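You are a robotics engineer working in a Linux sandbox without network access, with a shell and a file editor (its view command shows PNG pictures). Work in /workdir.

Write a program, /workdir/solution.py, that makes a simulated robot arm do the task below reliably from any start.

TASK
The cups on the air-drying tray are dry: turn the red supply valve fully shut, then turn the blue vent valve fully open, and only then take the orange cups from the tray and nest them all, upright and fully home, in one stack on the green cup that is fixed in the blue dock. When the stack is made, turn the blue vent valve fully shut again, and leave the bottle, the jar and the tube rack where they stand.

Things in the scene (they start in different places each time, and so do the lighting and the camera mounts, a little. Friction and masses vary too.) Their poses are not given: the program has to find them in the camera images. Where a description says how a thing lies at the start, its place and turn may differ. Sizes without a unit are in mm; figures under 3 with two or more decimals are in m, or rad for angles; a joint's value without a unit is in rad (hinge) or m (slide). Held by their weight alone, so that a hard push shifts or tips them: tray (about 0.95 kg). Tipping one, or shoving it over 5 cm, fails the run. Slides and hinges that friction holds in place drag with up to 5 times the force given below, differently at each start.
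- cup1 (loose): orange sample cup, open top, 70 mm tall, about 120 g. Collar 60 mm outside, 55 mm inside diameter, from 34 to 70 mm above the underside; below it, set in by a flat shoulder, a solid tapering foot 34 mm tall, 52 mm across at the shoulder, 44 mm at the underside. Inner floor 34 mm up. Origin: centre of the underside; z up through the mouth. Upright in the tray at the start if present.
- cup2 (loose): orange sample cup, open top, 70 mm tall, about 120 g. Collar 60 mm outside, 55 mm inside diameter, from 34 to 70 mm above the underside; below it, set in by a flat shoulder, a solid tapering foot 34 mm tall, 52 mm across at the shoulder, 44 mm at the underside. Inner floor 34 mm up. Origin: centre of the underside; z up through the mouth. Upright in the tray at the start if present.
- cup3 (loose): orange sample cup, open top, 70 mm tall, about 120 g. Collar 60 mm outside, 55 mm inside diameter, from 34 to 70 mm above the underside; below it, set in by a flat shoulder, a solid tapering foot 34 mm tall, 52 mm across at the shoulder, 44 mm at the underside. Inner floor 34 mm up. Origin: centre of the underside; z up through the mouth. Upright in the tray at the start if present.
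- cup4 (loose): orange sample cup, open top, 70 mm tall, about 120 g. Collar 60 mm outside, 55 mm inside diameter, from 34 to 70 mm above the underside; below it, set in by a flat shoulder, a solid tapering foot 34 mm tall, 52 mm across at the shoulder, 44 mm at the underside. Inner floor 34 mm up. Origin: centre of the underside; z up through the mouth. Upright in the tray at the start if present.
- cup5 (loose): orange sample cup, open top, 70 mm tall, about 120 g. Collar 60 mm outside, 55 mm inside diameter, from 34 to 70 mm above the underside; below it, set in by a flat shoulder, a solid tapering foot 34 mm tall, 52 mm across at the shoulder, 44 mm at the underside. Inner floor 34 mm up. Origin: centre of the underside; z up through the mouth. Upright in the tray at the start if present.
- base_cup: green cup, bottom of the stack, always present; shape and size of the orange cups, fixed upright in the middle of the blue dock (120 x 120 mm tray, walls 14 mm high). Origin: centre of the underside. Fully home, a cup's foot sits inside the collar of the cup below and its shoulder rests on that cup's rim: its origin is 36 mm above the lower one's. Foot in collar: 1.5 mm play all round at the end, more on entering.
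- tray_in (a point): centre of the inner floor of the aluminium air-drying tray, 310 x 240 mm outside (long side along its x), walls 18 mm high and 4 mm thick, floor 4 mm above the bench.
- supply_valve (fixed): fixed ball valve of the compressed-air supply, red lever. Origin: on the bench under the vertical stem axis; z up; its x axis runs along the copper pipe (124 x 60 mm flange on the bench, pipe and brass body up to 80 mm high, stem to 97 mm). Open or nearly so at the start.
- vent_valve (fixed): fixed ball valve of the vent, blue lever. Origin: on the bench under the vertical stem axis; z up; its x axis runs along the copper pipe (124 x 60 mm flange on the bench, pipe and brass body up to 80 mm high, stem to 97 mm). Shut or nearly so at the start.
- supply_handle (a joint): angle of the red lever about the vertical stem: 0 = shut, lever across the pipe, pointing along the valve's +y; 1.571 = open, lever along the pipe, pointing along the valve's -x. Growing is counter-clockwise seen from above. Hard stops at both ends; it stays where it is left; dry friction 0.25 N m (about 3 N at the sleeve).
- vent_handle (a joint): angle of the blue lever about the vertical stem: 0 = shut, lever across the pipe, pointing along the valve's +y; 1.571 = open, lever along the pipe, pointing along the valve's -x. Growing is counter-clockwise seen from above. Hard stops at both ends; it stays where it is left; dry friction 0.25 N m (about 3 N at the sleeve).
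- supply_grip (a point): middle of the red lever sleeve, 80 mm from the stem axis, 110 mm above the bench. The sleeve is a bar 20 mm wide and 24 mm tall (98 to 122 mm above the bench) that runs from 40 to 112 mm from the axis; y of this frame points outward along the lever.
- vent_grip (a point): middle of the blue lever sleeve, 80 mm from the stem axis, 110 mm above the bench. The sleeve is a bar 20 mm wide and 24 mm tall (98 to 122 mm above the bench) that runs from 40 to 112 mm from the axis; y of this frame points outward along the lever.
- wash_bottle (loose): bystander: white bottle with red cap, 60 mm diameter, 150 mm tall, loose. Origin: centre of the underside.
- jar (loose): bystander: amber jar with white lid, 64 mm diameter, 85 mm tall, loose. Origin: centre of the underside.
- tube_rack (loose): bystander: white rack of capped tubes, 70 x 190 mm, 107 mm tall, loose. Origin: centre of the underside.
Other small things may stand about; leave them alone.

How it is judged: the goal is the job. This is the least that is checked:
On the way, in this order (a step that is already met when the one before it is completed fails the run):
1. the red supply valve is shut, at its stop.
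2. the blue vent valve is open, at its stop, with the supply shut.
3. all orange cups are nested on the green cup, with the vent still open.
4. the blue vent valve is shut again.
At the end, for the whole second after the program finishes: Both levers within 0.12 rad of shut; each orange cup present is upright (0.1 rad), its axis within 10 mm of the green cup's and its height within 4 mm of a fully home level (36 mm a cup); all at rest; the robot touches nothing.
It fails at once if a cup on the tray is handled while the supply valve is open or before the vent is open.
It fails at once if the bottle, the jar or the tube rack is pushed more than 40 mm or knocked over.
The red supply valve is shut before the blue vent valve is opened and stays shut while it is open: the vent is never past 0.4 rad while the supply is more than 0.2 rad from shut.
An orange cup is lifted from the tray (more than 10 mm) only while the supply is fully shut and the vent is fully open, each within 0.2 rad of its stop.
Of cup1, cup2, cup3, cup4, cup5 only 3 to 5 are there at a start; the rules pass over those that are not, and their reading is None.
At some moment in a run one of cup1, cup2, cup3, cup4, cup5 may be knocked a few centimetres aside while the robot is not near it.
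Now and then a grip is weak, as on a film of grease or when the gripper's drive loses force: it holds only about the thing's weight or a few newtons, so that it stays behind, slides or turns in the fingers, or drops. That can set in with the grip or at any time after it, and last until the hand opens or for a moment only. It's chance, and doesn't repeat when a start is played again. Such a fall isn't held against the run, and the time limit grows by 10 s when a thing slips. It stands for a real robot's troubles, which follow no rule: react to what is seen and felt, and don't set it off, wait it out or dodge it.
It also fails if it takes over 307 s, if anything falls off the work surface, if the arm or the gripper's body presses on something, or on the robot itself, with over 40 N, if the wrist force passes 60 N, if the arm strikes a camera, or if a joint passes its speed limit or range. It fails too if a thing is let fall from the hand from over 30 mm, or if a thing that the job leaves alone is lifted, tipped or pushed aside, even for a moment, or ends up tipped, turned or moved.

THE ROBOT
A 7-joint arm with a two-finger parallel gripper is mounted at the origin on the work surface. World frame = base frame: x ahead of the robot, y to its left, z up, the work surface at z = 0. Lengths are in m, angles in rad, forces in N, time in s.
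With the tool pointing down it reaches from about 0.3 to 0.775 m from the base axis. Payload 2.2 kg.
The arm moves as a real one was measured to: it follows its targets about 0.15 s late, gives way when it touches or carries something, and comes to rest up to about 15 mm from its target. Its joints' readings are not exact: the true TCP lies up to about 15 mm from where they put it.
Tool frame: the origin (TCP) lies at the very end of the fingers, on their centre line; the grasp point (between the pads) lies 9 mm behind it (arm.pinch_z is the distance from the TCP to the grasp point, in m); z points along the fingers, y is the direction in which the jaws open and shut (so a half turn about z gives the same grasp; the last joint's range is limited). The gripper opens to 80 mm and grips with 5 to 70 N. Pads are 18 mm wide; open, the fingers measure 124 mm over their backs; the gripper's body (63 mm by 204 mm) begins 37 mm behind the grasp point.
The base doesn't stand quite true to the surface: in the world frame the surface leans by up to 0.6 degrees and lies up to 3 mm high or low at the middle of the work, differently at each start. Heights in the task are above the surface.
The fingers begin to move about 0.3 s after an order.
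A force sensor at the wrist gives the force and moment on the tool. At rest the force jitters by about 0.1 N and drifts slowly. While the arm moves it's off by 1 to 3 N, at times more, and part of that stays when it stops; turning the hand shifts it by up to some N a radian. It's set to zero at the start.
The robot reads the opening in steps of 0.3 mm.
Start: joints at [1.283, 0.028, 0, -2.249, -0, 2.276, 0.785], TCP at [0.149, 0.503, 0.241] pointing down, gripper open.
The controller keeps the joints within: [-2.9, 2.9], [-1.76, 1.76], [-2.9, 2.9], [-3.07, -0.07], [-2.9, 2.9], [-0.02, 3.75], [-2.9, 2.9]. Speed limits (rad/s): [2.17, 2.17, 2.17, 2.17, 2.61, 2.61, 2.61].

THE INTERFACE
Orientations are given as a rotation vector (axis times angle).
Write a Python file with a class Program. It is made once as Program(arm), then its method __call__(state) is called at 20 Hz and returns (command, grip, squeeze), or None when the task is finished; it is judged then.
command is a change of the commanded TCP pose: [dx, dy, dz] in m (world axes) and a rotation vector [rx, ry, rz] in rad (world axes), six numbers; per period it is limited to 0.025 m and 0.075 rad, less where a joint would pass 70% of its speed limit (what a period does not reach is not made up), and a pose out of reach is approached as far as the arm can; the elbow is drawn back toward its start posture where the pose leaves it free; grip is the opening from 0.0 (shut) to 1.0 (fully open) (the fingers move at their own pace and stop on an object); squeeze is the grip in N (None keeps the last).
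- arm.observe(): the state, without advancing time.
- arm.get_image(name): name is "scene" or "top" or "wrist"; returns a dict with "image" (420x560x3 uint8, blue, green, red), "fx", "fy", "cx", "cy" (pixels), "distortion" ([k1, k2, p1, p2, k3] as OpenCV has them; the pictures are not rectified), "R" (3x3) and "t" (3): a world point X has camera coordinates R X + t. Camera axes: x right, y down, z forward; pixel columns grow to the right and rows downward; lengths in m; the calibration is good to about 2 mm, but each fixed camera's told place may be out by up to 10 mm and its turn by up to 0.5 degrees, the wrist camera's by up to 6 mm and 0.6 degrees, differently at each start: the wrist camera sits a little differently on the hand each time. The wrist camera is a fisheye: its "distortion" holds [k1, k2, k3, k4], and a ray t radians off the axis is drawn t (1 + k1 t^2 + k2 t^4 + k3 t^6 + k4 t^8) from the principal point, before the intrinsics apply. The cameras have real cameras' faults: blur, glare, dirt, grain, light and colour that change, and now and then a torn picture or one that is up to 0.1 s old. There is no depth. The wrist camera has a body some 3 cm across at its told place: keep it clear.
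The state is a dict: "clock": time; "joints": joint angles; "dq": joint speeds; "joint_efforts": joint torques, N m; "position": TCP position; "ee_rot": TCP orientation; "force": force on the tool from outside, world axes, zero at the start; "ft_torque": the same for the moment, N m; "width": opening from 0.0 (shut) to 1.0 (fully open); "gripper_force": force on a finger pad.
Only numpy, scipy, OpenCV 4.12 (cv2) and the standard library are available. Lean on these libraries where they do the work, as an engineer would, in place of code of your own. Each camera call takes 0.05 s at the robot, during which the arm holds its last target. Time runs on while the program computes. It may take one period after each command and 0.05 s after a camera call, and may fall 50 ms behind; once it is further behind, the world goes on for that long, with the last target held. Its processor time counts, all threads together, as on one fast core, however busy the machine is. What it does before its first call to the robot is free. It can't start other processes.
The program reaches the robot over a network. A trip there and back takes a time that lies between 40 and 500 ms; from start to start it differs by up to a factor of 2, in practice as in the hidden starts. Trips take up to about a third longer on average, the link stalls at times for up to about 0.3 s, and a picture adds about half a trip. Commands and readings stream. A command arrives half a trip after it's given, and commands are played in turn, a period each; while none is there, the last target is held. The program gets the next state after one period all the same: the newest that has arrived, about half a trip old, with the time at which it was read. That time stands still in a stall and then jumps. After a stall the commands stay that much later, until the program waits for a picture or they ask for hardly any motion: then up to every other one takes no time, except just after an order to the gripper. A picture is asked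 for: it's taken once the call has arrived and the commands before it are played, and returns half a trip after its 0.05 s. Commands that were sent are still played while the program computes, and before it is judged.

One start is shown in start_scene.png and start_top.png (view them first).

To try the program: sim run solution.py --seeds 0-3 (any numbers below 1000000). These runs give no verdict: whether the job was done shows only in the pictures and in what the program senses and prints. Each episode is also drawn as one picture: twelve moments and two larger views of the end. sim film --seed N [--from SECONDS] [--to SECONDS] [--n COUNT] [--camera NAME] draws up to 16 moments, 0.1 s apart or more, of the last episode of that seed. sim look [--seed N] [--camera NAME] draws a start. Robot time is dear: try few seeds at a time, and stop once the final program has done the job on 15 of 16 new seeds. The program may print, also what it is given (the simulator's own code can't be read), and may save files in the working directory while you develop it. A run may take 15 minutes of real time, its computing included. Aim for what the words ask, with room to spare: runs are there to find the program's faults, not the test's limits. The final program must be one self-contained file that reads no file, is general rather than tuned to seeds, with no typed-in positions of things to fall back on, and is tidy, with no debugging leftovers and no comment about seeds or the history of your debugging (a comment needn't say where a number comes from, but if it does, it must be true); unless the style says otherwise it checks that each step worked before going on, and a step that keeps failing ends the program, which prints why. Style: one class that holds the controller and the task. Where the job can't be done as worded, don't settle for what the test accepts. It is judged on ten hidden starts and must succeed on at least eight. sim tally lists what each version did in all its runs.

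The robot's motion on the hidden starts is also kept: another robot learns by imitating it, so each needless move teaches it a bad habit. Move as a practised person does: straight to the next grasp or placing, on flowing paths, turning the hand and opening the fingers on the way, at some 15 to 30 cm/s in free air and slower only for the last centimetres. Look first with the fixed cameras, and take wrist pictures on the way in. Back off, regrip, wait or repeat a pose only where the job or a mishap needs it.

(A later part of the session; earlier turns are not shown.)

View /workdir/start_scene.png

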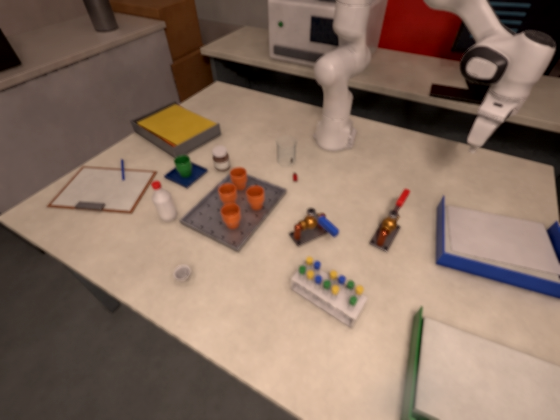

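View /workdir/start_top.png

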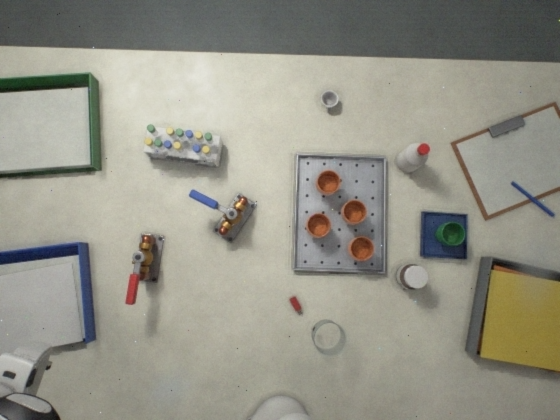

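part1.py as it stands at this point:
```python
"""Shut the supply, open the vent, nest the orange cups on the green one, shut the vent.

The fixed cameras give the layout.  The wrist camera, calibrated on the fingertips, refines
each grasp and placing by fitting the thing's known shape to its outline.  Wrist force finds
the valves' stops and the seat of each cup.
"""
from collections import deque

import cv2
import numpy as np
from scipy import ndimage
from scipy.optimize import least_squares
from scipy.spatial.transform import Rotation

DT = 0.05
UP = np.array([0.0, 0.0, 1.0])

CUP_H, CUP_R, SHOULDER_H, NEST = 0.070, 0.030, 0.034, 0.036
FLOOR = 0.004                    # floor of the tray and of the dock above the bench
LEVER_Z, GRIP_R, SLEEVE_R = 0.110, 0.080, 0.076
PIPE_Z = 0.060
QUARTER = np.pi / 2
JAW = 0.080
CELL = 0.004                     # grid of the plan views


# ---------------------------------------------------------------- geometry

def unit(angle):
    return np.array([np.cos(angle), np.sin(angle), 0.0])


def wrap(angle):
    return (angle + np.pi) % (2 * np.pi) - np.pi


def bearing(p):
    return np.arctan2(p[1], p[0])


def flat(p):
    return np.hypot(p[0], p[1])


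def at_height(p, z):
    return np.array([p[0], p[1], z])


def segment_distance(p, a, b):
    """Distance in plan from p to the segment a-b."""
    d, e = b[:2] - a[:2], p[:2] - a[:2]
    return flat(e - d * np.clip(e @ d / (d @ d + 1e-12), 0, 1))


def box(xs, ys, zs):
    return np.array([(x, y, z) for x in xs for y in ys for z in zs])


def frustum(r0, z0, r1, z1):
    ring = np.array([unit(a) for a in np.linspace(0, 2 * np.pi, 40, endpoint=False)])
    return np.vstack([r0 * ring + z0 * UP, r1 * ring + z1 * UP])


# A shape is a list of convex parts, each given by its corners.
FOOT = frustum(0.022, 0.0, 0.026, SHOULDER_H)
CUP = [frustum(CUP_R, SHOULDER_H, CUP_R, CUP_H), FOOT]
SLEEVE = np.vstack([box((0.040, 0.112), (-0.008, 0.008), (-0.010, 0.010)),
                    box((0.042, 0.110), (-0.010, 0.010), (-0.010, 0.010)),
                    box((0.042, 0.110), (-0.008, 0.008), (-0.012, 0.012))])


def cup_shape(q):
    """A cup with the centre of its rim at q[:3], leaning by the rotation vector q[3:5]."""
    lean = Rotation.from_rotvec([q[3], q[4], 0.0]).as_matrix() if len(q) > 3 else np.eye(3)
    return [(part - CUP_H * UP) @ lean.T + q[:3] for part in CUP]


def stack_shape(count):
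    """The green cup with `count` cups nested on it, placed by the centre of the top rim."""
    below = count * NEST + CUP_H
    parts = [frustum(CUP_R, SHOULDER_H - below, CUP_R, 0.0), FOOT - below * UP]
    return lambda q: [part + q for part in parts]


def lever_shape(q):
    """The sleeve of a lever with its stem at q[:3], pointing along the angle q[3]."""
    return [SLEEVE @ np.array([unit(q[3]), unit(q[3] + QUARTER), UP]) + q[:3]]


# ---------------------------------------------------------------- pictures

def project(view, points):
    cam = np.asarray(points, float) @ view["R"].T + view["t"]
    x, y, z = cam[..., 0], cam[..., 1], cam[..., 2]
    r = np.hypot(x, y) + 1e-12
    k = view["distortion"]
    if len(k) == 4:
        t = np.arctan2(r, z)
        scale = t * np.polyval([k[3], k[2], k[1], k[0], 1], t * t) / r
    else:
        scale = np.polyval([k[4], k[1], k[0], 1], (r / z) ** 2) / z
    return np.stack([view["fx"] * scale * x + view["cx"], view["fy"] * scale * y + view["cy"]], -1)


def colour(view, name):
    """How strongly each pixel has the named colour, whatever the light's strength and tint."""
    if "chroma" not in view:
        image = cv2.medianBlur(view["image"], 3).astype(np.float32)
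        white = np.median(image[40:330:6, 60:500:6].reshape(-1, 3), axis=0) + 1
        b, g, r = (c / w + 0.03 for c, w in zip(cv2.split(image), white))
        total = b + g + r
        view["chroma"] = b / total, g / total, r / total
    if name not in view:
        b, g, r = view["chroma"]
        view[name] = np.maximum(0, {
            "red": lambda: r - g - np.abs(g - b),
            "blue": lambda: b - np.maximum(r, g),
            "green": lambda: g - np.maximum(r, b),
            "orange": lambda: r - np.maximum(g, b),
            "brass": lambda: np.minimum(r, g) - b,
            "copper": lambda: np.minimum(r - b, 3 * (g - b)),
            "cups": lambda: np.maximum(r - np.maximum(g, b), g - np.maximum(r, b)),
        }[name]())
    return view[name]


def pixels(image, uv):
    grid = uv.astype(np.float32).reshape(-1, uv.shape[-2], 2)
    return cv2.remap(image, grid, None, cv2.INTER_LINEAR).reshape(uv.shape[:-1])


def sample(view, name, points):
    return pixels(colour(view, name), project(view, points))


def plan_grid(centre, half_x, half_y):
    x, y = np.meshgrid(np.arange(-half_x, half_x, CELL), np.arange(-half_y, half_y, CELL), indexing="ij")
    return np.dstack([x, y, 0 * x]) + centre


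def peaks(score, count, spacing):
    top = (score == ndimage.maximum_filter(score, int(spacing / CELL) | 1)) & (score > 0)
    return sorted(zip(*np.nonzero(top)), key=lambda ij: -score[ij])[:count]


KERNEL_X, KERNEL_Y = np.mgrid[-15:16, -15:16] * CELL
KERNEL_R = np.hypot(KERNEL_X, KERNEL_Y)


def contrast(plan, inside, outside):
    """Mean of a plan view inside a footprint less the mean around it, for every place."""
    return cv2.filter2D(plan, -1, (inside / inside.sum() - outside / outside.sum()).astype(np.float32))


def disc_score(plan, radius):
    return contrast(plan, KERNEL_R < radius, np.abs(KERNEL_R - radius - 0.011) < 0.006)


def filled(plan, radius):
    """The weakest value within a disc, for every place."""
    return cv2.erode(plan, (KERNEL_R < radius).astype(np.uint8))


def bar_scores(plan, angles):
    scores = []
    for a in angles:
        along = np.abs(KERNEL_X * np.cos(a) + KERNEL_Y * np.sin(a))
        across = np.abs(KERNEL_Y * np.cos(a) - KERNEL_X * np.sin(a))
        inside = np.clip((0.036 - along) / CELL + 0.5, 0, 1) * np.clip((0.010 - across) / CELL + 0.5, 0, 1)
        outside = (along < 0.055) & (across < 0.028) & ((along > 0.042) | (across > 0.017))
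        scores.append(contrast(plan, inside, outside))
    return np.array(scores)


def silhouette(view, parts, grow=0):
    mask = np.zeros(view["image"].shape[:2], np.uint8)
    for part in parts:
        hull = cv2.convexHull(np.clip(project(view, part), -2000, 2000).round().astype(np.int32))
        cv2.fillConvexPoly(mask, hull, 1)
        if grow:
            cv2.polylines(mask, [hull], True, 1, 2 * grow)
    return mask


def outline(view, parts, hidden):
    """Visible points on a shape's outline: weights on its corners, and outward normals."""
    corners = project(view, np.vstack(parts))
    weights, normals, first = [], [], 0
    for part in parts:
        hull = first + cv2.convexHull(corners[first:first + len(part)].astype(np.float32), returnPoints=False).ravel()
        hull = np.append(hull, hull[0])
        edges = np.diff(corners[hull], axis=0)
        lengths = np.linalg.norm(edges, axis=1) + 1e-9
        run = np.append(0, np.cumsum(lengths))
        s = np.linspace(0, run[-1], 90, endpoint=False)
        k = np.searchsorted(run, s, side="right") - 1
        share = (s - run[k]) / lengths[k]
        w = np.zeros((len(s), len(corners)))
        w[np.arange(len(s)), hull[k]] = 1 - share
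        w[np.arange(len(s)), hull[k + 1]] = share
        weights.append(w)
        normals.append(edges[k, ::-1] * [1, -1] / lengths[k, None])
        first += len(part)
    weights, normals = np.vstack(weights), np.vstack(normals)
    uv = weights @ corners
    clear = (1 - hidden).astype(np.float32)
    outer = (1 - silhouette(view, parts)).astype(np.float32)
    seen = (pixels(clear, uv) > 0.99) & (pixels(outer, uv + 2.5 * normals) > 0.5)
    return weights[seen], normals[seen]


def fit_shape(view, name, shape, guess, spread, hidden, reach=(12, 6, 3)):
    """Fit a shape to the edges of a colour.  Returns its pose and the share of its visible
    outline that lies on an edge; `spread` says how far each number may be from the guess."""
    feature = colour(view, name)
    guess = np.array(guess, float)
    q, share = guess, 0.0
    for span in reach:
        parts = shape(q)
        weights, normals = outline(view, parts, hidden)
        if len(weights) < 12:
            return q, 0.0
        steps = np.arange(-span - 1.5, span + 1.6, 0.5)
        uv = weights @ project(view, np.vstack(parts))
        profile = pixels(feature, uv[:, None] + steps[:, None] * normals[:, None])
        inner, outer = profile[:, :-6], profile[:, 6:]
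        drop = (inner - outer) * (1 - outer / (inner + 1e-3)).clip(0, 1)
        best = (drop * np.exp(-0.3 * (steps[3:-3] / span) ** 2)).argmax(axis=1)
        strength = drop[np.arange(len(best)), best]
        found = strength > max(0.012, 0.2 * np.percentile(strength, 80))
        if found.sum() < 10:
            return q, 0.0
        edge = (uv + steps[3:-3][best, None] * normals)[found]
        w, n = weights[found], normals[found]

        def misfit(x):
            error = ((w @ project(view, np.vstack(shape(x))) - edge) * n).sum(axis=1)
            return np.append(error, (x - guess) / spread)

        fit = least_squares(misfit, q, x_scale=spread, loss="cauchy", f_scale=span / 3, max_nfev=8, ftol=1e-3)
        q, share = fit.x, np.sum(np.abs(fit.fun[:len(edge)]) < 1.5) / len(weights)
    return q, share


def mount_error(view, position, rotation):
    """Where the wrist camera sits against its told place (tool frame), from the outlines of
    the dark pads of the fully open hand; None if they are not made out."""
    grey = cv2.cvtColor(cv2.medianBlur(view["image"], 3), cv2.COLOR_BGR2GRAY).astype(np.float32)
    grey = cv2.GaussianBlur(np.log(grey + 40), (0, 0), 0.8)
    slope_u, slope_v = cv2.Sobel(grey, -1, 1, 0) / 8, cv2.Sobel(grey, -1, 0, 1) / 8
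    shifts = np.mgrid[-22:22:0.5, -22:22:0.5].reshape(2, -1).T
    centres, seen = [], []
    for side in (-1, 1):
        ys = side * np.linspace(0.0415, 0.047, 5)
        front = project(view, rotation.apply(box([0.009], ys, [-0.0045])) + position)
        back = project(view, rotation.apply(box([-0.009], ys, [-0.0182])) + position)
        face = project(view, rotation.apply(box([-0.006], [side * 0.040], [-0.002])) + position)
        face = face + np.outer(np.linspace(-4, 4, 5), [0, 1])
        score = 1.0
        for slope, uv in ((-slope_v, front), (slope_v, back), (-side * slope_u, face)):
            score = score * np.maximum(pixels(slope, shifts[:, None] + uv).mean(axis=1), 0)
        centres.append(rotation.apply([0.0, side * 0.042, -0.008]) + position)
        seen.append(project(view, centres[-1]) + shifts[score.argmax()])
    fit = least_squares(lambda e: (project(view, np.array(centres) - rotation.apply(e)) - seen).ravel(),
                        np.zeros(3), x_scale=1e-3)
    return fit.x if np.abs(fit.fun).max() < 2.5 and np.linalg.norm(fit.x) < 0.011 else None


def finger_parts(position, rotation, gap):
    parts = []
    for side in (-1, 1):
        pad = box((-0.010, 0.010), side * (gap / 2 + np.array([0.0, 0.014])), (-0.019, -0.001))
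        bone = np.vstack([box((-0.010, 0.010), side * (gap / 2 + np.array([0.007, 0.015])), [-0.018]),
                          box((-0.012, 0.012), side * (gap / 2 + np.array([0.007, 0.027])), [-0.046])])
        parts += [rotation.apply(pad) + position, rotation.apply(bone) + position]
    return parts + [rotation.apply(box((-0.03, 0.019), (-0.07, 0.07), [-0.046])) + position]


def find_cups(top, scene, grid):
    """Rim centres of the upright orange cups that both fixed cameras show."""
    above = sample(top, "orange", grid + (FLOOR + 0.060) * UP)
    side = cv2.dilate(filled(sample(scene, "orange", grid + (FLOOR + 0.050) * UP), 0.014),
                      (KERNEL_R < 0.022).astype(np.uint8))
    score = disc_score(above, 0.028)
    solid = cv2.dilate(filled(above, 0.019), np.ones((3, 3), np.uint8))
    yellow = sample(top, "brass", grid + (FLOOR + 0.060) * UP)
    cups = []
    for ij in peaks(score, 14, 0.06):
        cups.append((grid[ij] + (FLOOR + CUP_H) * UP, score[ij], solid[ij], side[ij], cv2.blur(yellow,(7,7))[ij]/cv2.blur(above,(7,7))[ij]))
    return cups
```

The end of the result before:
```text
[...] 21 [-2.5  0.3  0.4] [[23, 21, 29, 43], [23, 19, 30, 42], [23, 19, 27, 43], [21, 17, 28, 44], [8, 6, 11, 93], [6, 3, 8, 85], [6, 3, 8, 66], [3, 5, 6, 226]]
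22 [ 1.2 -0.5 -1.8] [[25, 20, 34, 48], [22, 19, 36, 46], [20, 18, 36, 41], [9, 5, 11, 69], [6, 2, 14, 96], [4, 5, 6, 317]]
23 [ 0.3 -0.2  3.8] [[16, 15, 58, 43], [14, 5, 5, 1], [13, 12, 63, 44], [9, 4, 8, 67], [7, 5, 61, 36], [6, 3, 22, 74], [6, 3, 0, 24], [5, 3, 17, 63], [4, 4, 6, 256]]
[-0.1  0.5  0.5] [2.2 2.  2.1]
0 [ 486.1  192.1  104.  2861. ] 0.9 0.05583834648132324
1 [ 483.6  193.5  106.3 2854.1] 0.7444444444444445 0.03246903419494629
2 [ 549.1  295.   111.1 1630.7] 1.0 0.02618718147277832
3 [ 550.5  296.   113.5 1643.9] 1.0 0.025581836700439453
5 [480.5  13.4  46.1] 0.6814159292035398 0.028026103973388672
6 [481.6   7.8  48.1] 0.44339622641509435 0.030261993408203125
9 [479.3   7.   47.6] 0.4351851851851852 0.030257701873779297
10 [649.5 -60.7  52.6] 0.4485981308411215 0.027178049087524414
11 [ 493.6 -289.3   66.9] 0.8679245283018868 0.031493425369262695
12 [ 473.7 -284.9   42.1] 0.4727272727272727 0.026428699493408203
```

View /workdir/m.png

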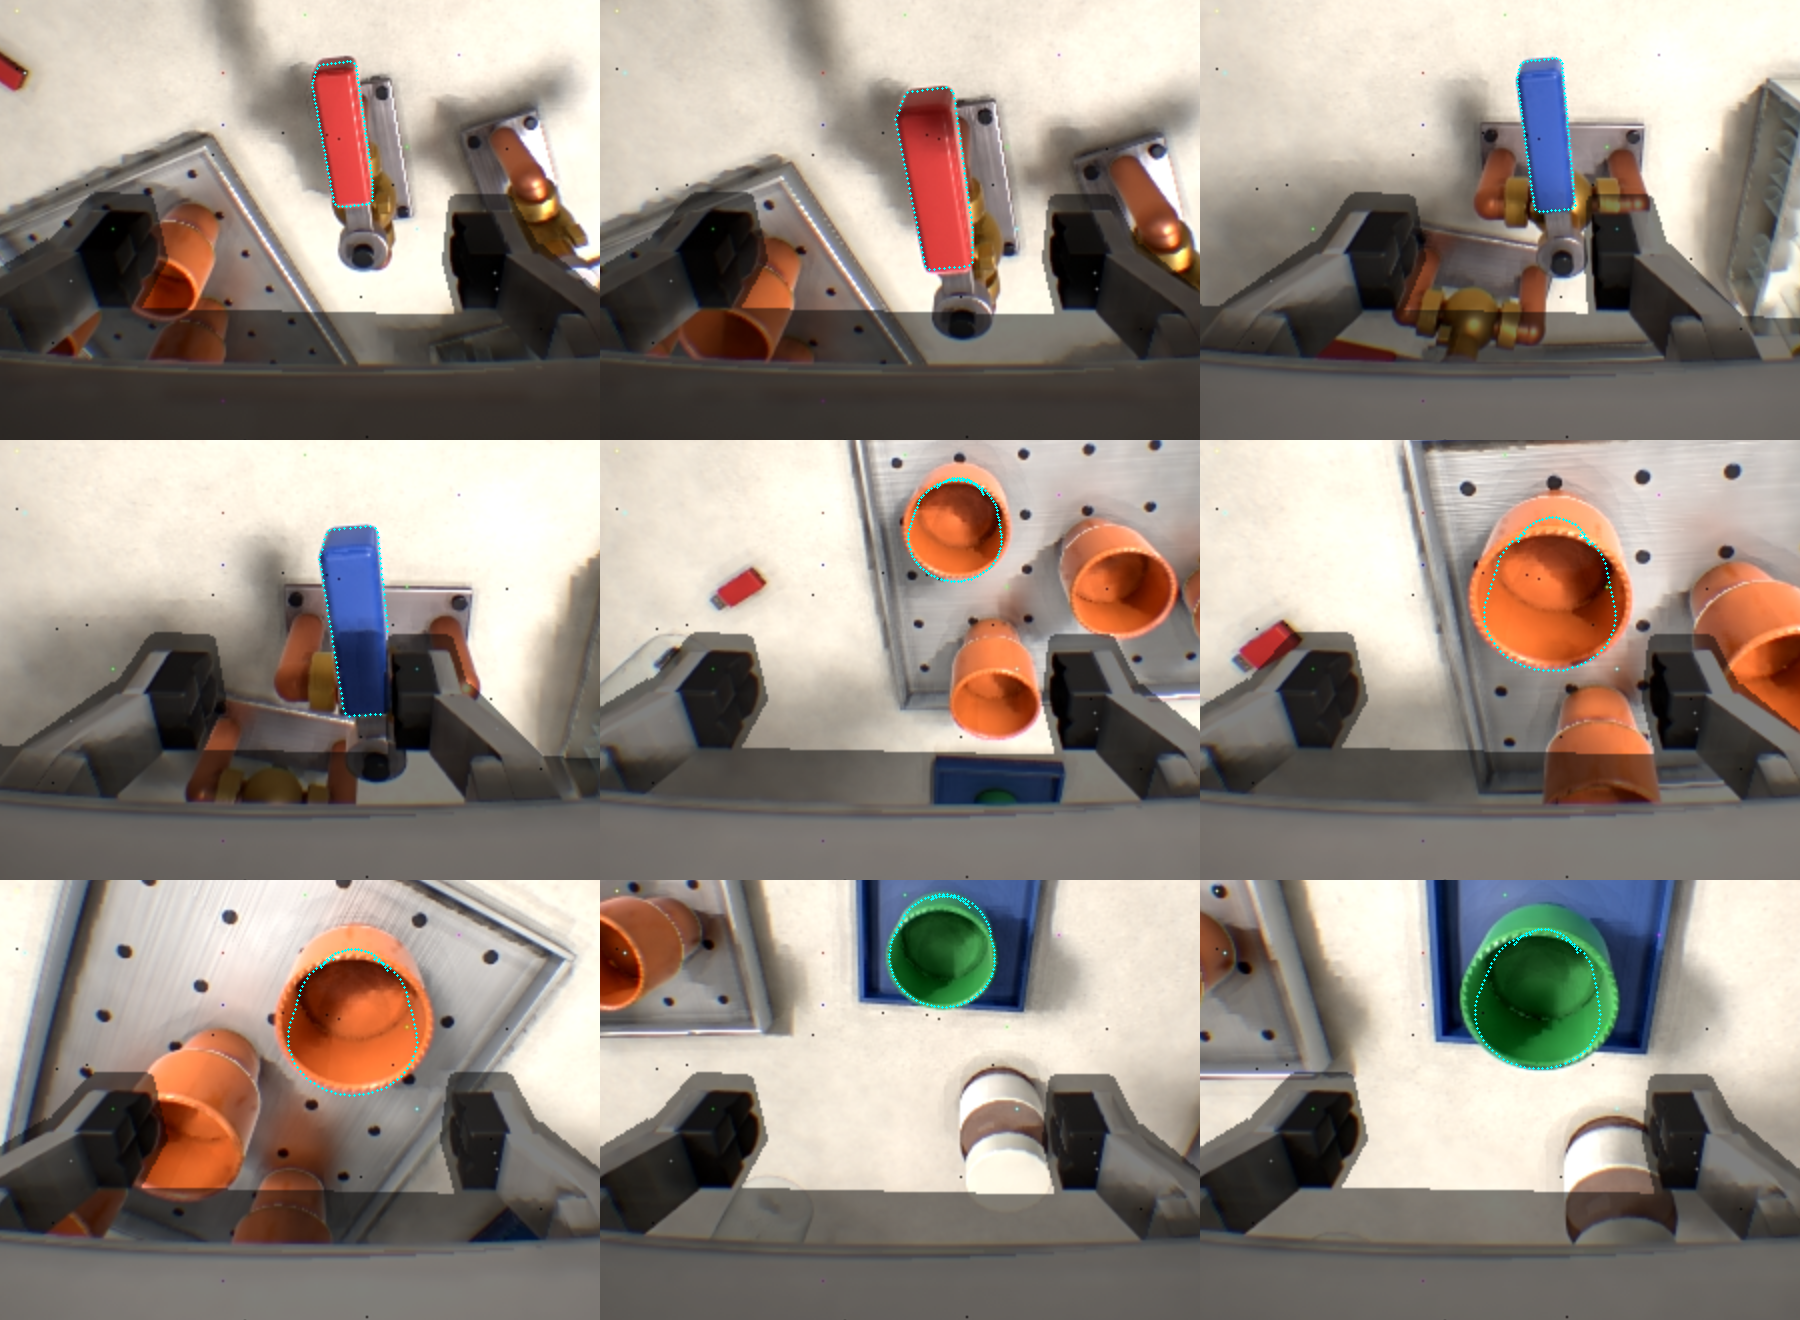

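```bash
cd /workdir; python3 - <<'E'
s=open('part1.py').read()
a=s.index('def colour('); b=s.index('def pixels(')
s=s[:a]+'''COLOURS = {
    "red": lambda b, g, r: r - g - np.abs(g - b),
    "blue": lambda b, g, r: b - np.maximum(r, g),
    "green": lambda b, g, r: g - np.maximum(r, b),
    "orange": lambda b, g, r: r - np.maximum(g, b),
    "brass": lambda b, g, r: np.minimum(r, g) - b,
    "copper": lambda b, g, r: np.minimum(r - b, 3 * (g - b)),
    "cups": lambda b, g, r: np.abs(r - g) - np.maximum(0, b - np.maximum(r, g)) * 3,
}


def colour(view, name):
    """How strongly each pixel has the named colour, whatever the light's strength and tint."""
    if "channels" not in view:
        image = cv2.medianBlur(view["image"], 3).astype(np.float32)
        white = np.median(image[40:330:6, 60:500:6].reshape(-1, 3), axis=0) + 1
        view["channels"] = [c / w for c, w in zip(cv2.split(image), white)]
        view["light"] = sum(view["channels"]) + 0.09
    if name not in view:
        view[name] = np.maximum(COLOURS[name](*view["channels"]), 0) / view["light"]
    return view[name]


'''+s[b:]
s=s.replace('''        inner, outer = profile[:, :-6], profile[:, 6:]
        drop = (inner - outer) * (1 - outer / (inner + 1e-3)).clip(0, 1)
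        best = (drop * np.exp(-0.3 * (steps[3:-3] / span) ** 2)).argmax(axis=1)
        strength = drop[np.arange(len(best)), best]
        found = strength > max(0.012, 0.2 * np.percentile(strength, 80))
        if found.sum() < 10:
            return q, 0.0
        edge = (uv + steps[3:-3][best, None] * normals)[found]
        w, n = weights[found], normals[found]
''','''        level = max(0.03, 0.4 * np.median(profile.max(axis=1)))
        profile = np.tanh(profile / level)
        drop = profile[:, :-8] - profile[:, 8:]
        best = (drop * np.exp(-0.3 * (steps[4:-4] / span) ** 2)).argmax(axis=1)
        found = drop[np.arange(len(best)), best] > 0.25
        if found.sum() < 10:
            return q, 0.0
        w, n = weights[found], normals[found]
        edge = uv[found] + steps[4:-4][best[found], None] * n
        # The colour's amount, unlike its purity, blurs evenly to both sides of the true edge.
        near = np.arange(-2.5, 2.6, 0.5)
        across = edge[:, None] + near[:, None] * n[:, None]
        fall = np.maximum(-np.diff(pixels(amount, across), axis=1), 0) ** 2 + 1e-12
        edge = edge + (fall @ (near[1:] - 0.25) / fall.sum(axis=1))[:, None] * n
''').replace("np.arange(-span - 1.5, span + 1.6, 0.5)","np.arange(-span - 2, span + 2.1, 0.5)").replace('''    guess = np.array(guess, float)
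''','''    amount = feature * view["light"]
    guess = np.array(guess, float)
''').replace("box((-0.03, 0.019), (-0.07, 0.07), [-0.046])","box((-0.03, 0.031), np.linspace(-0.06, 0.06, 5), (-0.056, -0.07))")
s=s.replace("peaks(score, 14, 0.06)","peaks(score*(side+.05), 10, 0.06)")
open('part1.py','w').write(s)
E
python3 t1.py | tail -16
```

View /workdir/m.png

```text
19 [ 0.8  3.2 -0.6] [[22, 24, 48, 36], [20, 21, 47, 35], [24, 22, 34, 37], [18, 22, 45, 35], [6, 5, 14, 100]]
20 [-1.4 -0.   1.6] [[23, 22, 17, 39], [21, 21, 6, 42], [22, 21, 5, 42], [6, 5, 14, 125]]
21 [-2.5  0.3  0.4] [[23, 19, 30, 42], [22, 21, 31, 44], [22, 19, 29, 44], [21, 17, 28, 44], [8, 6, 11, 93], [6, 3, 8, 85], [6, 3, 8, 66]]
22 [ 1.2 -0.5 -1.8] [[25, 20, 34, 48], [22, 19, 36, 46], [20, 18, 36, 41], [9, 5, 11, 69], [6, 2, 14, 96], [4, 5, 6, 317]]
23 [ 0.3 -0.2  3.8] [[16, 15, 58, 43], [13, 12, 63, 44], [7, 5, 61, 36], [12, 8, 21, 3], [6, 3, 22, 74], [9, 4, 8, 67], [5, 3, 17, 63], [1, 1, 28, 51]]
[-0.1  0.5  0.5] [2.2 2.  2.1]
0 [ 483.   192.8  107.5 2848.6] 0.9888888888888889 0.054285287857055664
1 [ 481.7  194.6  110.  2846.5] 0.7888888888888889 0.030995607376098633
2 [ 549.2  295.1  110.5 1632.4] 1.0 0.023146629333496094
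3 [ 549.9  296.1  113.3 1638.6] 0.9726027397260274 0.021900653839111328
5 [484.2  33.6  78.8] 0.926605504587156 0.021605968475341797
6 [484.8  34.6  77.1] 0.897196261682243 0.026675939559936523
9 [484.6  34.4  77.3] 0.9339622641509434 0.024580955505371094
10 [671.6 -50.1  82.5] 0.9537037037037037 0.026485443115234375
11 [ 494.7 -289.2   70.6] 0.8867924528301887 0.022669315338134766
12 [ 496.6 -288.6   73.7] 0.9345794392523364 0.022231101989746094
```

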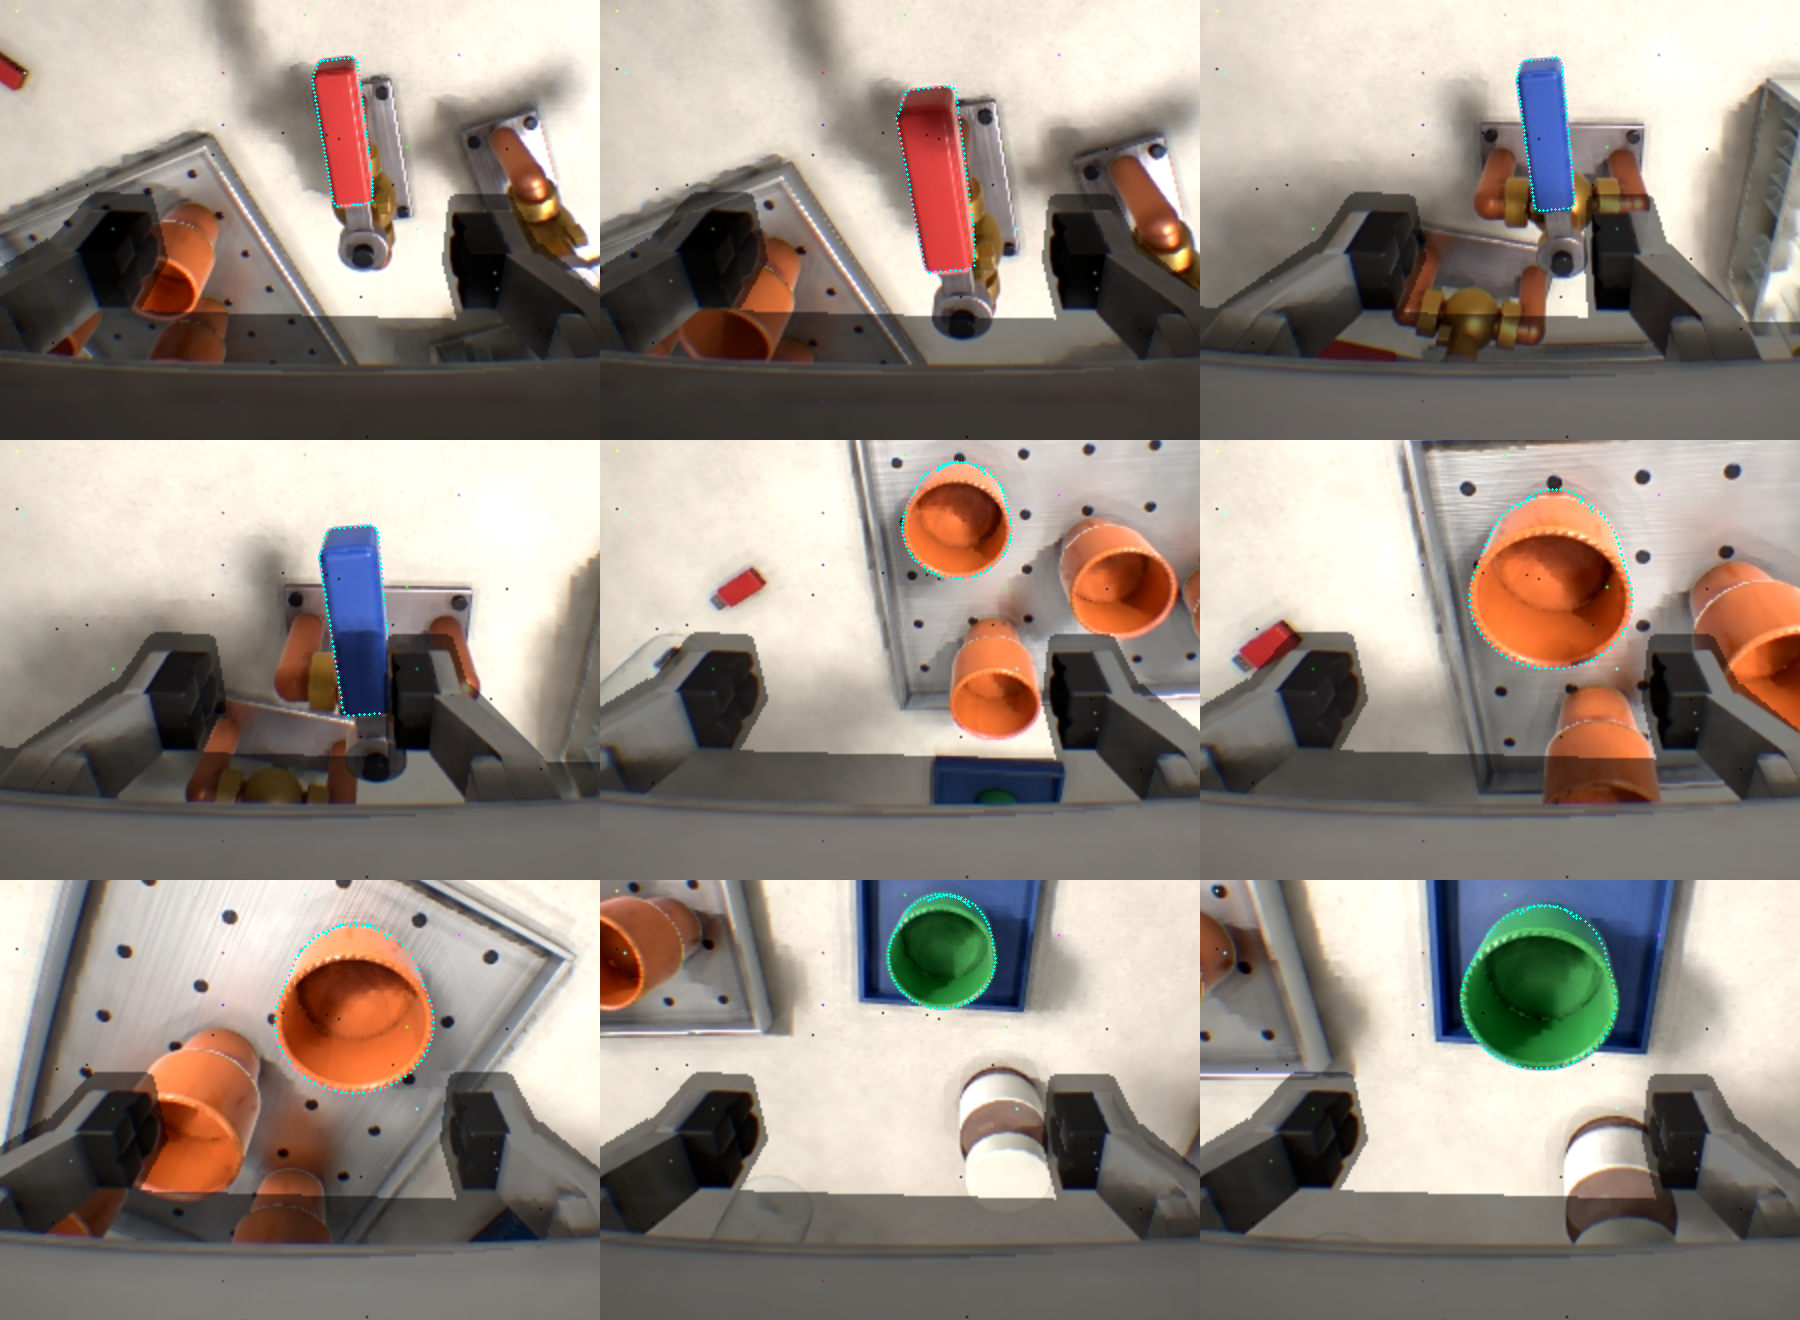

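```bash
cd /workdir; python3 - <<'E'
s=open('part1.py').read()
s=s[:s.index('def find_cups(')].replace("(-0.056, -0.07)","(-0.062, -0.07)")
s+='''# ---------------------------------------------------------------- the fixed cameras

WORK = plan_grid([0.48, 0.0, 0.0], 0.34, 0.62)


def nearby_best(plan, radius=0.022):
    """The best value close by, for every place: the fixed cameras disagree a little."""
    return cv2.dilate(plan, (KERNEL_R < radius).astype(np.uint8))


def two_view_discs(top, scene, name, height, radius):
    """How well both fixed cameras show a round thing of a colour, for every place."""
    above = sample(top, name, WORK + height * UP)
    side = nearby_best(filled(sample(scene, name, WORK + height * UP), radius / 2))
    return np.maximum(disc_score(above, radius), 0) * (side + 0.03)


def find_disc(top, scene, name, height, radius, keep_off=()):
    score = two_view_discs(top, scene, name, height, radius)
    for p in keep_off:
        score[np.linalg.norm(WORK[..., :2] - p[:2], axis=2) < 0.06] = 0
    return WORK[np.unravel_index(score.argmax(), score.shape)]


def is_orange(view, points):
    """Whether a patch has the cups' hue, between the red of a lever and the yellow of brass."""
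    orange, brass = (sample(view, name, points).mean() for name in ("orange", "brass"))
    return 0.08 * orange < brass < 0.58 * orange


def find_cups(top, scene, known_parts):
    """Places on the bench of the orange cups, outside the outlines of the given parts."""
    middle = WORK + (FLOOR + 0.055) * UP
    patch = box(*[np.linspace(-0.012, 0.012, 4)] * 2, [FLOOR + 0.055])
    plans = []
    for view in (top, scene):
        uv = project(view, middle)
        plans.append(pixels(colour(view, "orange") * (1 - silhouette(view, known_parts, 3)), uv))
    score = disc_score(plans[0], 0.028)
    solid = nearby_best(filled(plans[0], 0.019), 0.006)
    side = filled(plans[1], 0.017)
    seconded = nearby_best(side)
    cups, strengths = [], []
    for ij in peaks(score, 25, 0.06):
        clear = score[ij] > 0.11 or (score[ij] > 0.03 and seconded[ij] > 0.15)
        if clear and solid[ij] > 0.55 * score[ij] and is_orange(top, WORK[ij] + patch):
            cups.append(WORK[ij].copy())
            strengths.append(seconded[ij])
    return cups


def find_valves(top, scene, name, cups):
    """Possible (score, stem, lever angle) of the lever of a colour, best first."""
    plan = sample(top, name, WORK + LEVER_Z * UP)
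    for cup in cups:
        plan[np.linalg.norm(WORK[..., :2] - cup[:2], axis=2) < 0.042] = 0
    angles = np.arange(0, np.pi, np.pi / 18)
    scores = bar_scores(plan, angles)
    score = scores.max(axis=0)
    side = nearby_best(cv2.blur(sample(scene, name, WORK + LEVER_Z * UP), (4, 4)))
    body = cv2.blur(sample(top, "brass", WORK + PIPE_Z * UP), (12, 12))
    body_side = nearby_best(cv2.blur(sample(scene, "brass", WORK + PIPE_Z * UP), (8, 8)))
    found = []
    for ij in peaks(score, 16, 0.04):
        for angle in angles[scores[(slice(None), *ij)].argmax()] + np.array([0, np.pi]):
            stem = WORK[ij] - SLEEVE_R * unit(angle)
            cell = tuple(np.clip(((stem - WORK[0, 0])[:2] / CELL).round().astype(int), 0, np.array(score.shape) - 1))
            if all(flat(stem - cup) > 0.06 for cup in cups):
                found.append((score[ij] * (side[ij] + 0.02) * body[cell] * (body_side[cell] + 0.02), stem, angle))
    return sorted(found, key=lambda f: -f[0])


def pipe_angle(top, scene, stem, rough):
    """Direction of a valve's pipe, within half a radian of a rough one."""
    angles = rough + np.linspace(-0.5, 0.5, 41)
    run = np.vstack([box(np.linspace(-0.048, 0.048, 17), [0.0], [PIPE_Z]),
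                     box((-0.043, 0.043), [0.0], np.linspace(0.015, 0.05, 4))])
    total = 0
    for view, slack in ((top, 0.010), (scene, 0.024)):
        offsets = box(*[np.linspace(-slack, slack, 11)] * 2, [0.0])
        points = np.array([run @ np.array([unit(a), unit(a + QUARTER), UP]) for a in angles])
        score = np.sqrt(sample(view, "copper", stem + offsets[:, None, None] + points)).mean(axis=2).max(axis=0)
        total = total + score / (score.max() + 1e-9)
    return angles[ndimage.gaussian_filter1d(total, 3, mode="nearest").argmax()]


def find_rack(top):
    """Places of the tube rack's caps: the one spot with green, blue and yellow together."""
    plans = [sample(top, name, WORK + 0.105 * UP) for name in ("green", "blue", "brass")]
    dots = [np.maximum(disc_score(plan, 0.009), 0) for plan in plans]
    together = np.prod([cv2.GaussianBlur(d ** 2, (0, 0), 0.035 / CELL) for d in dots], axis=0)
    centre = WORK[np.unravel_index(together.argmax(), together.shape)]
    caps = np.max(dots, axis=0) * (np.linalg.norm(WORK - centre, axis=2) < 0.11)
    return [WORK[ij] for ij in peaks(caps, 12, 0.02) if caps[ij] > 0.3 * caps.max()]


'''
open('part1.py','w').write(s)
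E
cat > t2.py <<'E'
from part1 import *
import pickle,time
np.set_printoptions(precision=3,suppress=True,linewidth=200)
out=[]
for s in range(24):
    d=pickle.load(open('d0/s%d.pk'%s,'rb')); t=time.time(); T,S=d['top'],d['scene']
    cups=find_cups(T,S,[]); t1=time.time()-t
    red=find_valves(T,S,'red',cups); blue=find_valves(T,S,'blue',cups)
    b=blue[0]; red=[r for r in red if flat(r[1]-b[1])>.07]; r=red[0]
    g=find_disc(T,S,'green',.06,.028); bo=find_disc(T,S,'red',.145,.014,cups+[r[1]+.076*unit(r[2])]); rack=find_rack(T)
    pr=pipe_angle(T,S,r[1],r[2]); pb=pipe_angle(T,S,b[1],b[2]+QUARTER)
    print(s,len(cups),'%.1f %.1f'%(r[0]/red[1][0],b[0]/blue[1][0]),np.array([pr-r[2],pb-b[2]-QUARTER,t1,time.time()-t]))
    o=cv2.convertScaleAbs(T['image'],alpha=150/np.median(T['image']))
    P=lambda p,z:tuple(project(T,at_height(p,z)).round().astype(int).tolist())
    for c in cups: cv2.circle(o,P(c,.06),4,(255,255,0),-1)
    cv2.circle(o,P(g,.06),4,(255,0,255),-1); cv2.circle(o,P(bo,.145),9,(0,0,0),1)
    for c in rack: cv2.circle(o,P(c,.105),2,(0,0,0),-1)
    for v,p in ((r,pr),(b,pb)):
        cv2.line(o,P(v[1],.11),P(v[1]+.112*unit(v[2]),.11),(0,255,0)); cv2.line(o,P(v[1]-.07*unit(p),.06),P(v[1]+.07*unit(p),.06),(255,255,0))
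    out.append(o[60:340,60:520])
cv2.imwrite('m.png',np.vstack([np.hstack(out[i:i+4]) for i in range(0,24,4)]))
E
python3 t2.py
```

View /workdir/m.png

```text
0 3 2.2 21.9 [0.3   0.    0.928 2.997]
1 4 36.2 27.2 [0.125 0.025 0.042 1.44 ]
2 4 42.0 9.7 [ 0.15  -0.1    0.029  0.945]
3 4 25.0 68.2 [0.125 0.025 0.034 1.006]
4 5 18.0 76.1 [0.1   0.025 0.03  0.721]
5 3 10.4 12.7 [ 0.2   -0.1    0.032  0.841]
6 5 11.4 19.6 [ 0.    -0.075  0.034  0.819]
7 3 112.6 78.8 [ 0.    -0.025  0.034  0.721]
8 4 27.4 92.7 [ 0.2   -0.05   0.032  0.757]
9 4 1.3 4.4 [-0.075  0.075  0.033  0.758]
10 4 36.3 12.0 [0.175 0.025 0.033 0.754]
11 3 43.0 53.9 [0.1   0.025 0.034 0.738]
12 5 66.4 83.1 [0.175 0.125 0.029 0.559]
13 4 13.4 14.2 [ 0.15  -0.     0.023  0.533]
14 5 58.0 96.2 [0.25  0.075 0.032 0.73 ]
15 3 22.5 212.2 [ 0.2   -0.025  0.033  0.732]
16 4 33.4 16.1 [-0.025 -0.15   0.025  0.529]
17 5 23.3 48.6 [ 0.175 -0.2    0.025  0.722]
18 4 18.1 3.3 [ 0.2   -0.05   0.032  0.755]
19 4 409.1 134.5 [ 0.075 -0.125  0.033  0.78 ]
20 3 17.6 18.8 [0.075 0.    0.032 0.782]
21 4 8.2 15.3 [0.125 0.05  0.036 0.752]
22 3 28.9 52.8 [ 0.    -0.1    0.032  0.726]
23 3 22.3 220.3 [ 0.125 -0.05   0.029  0.752]
```

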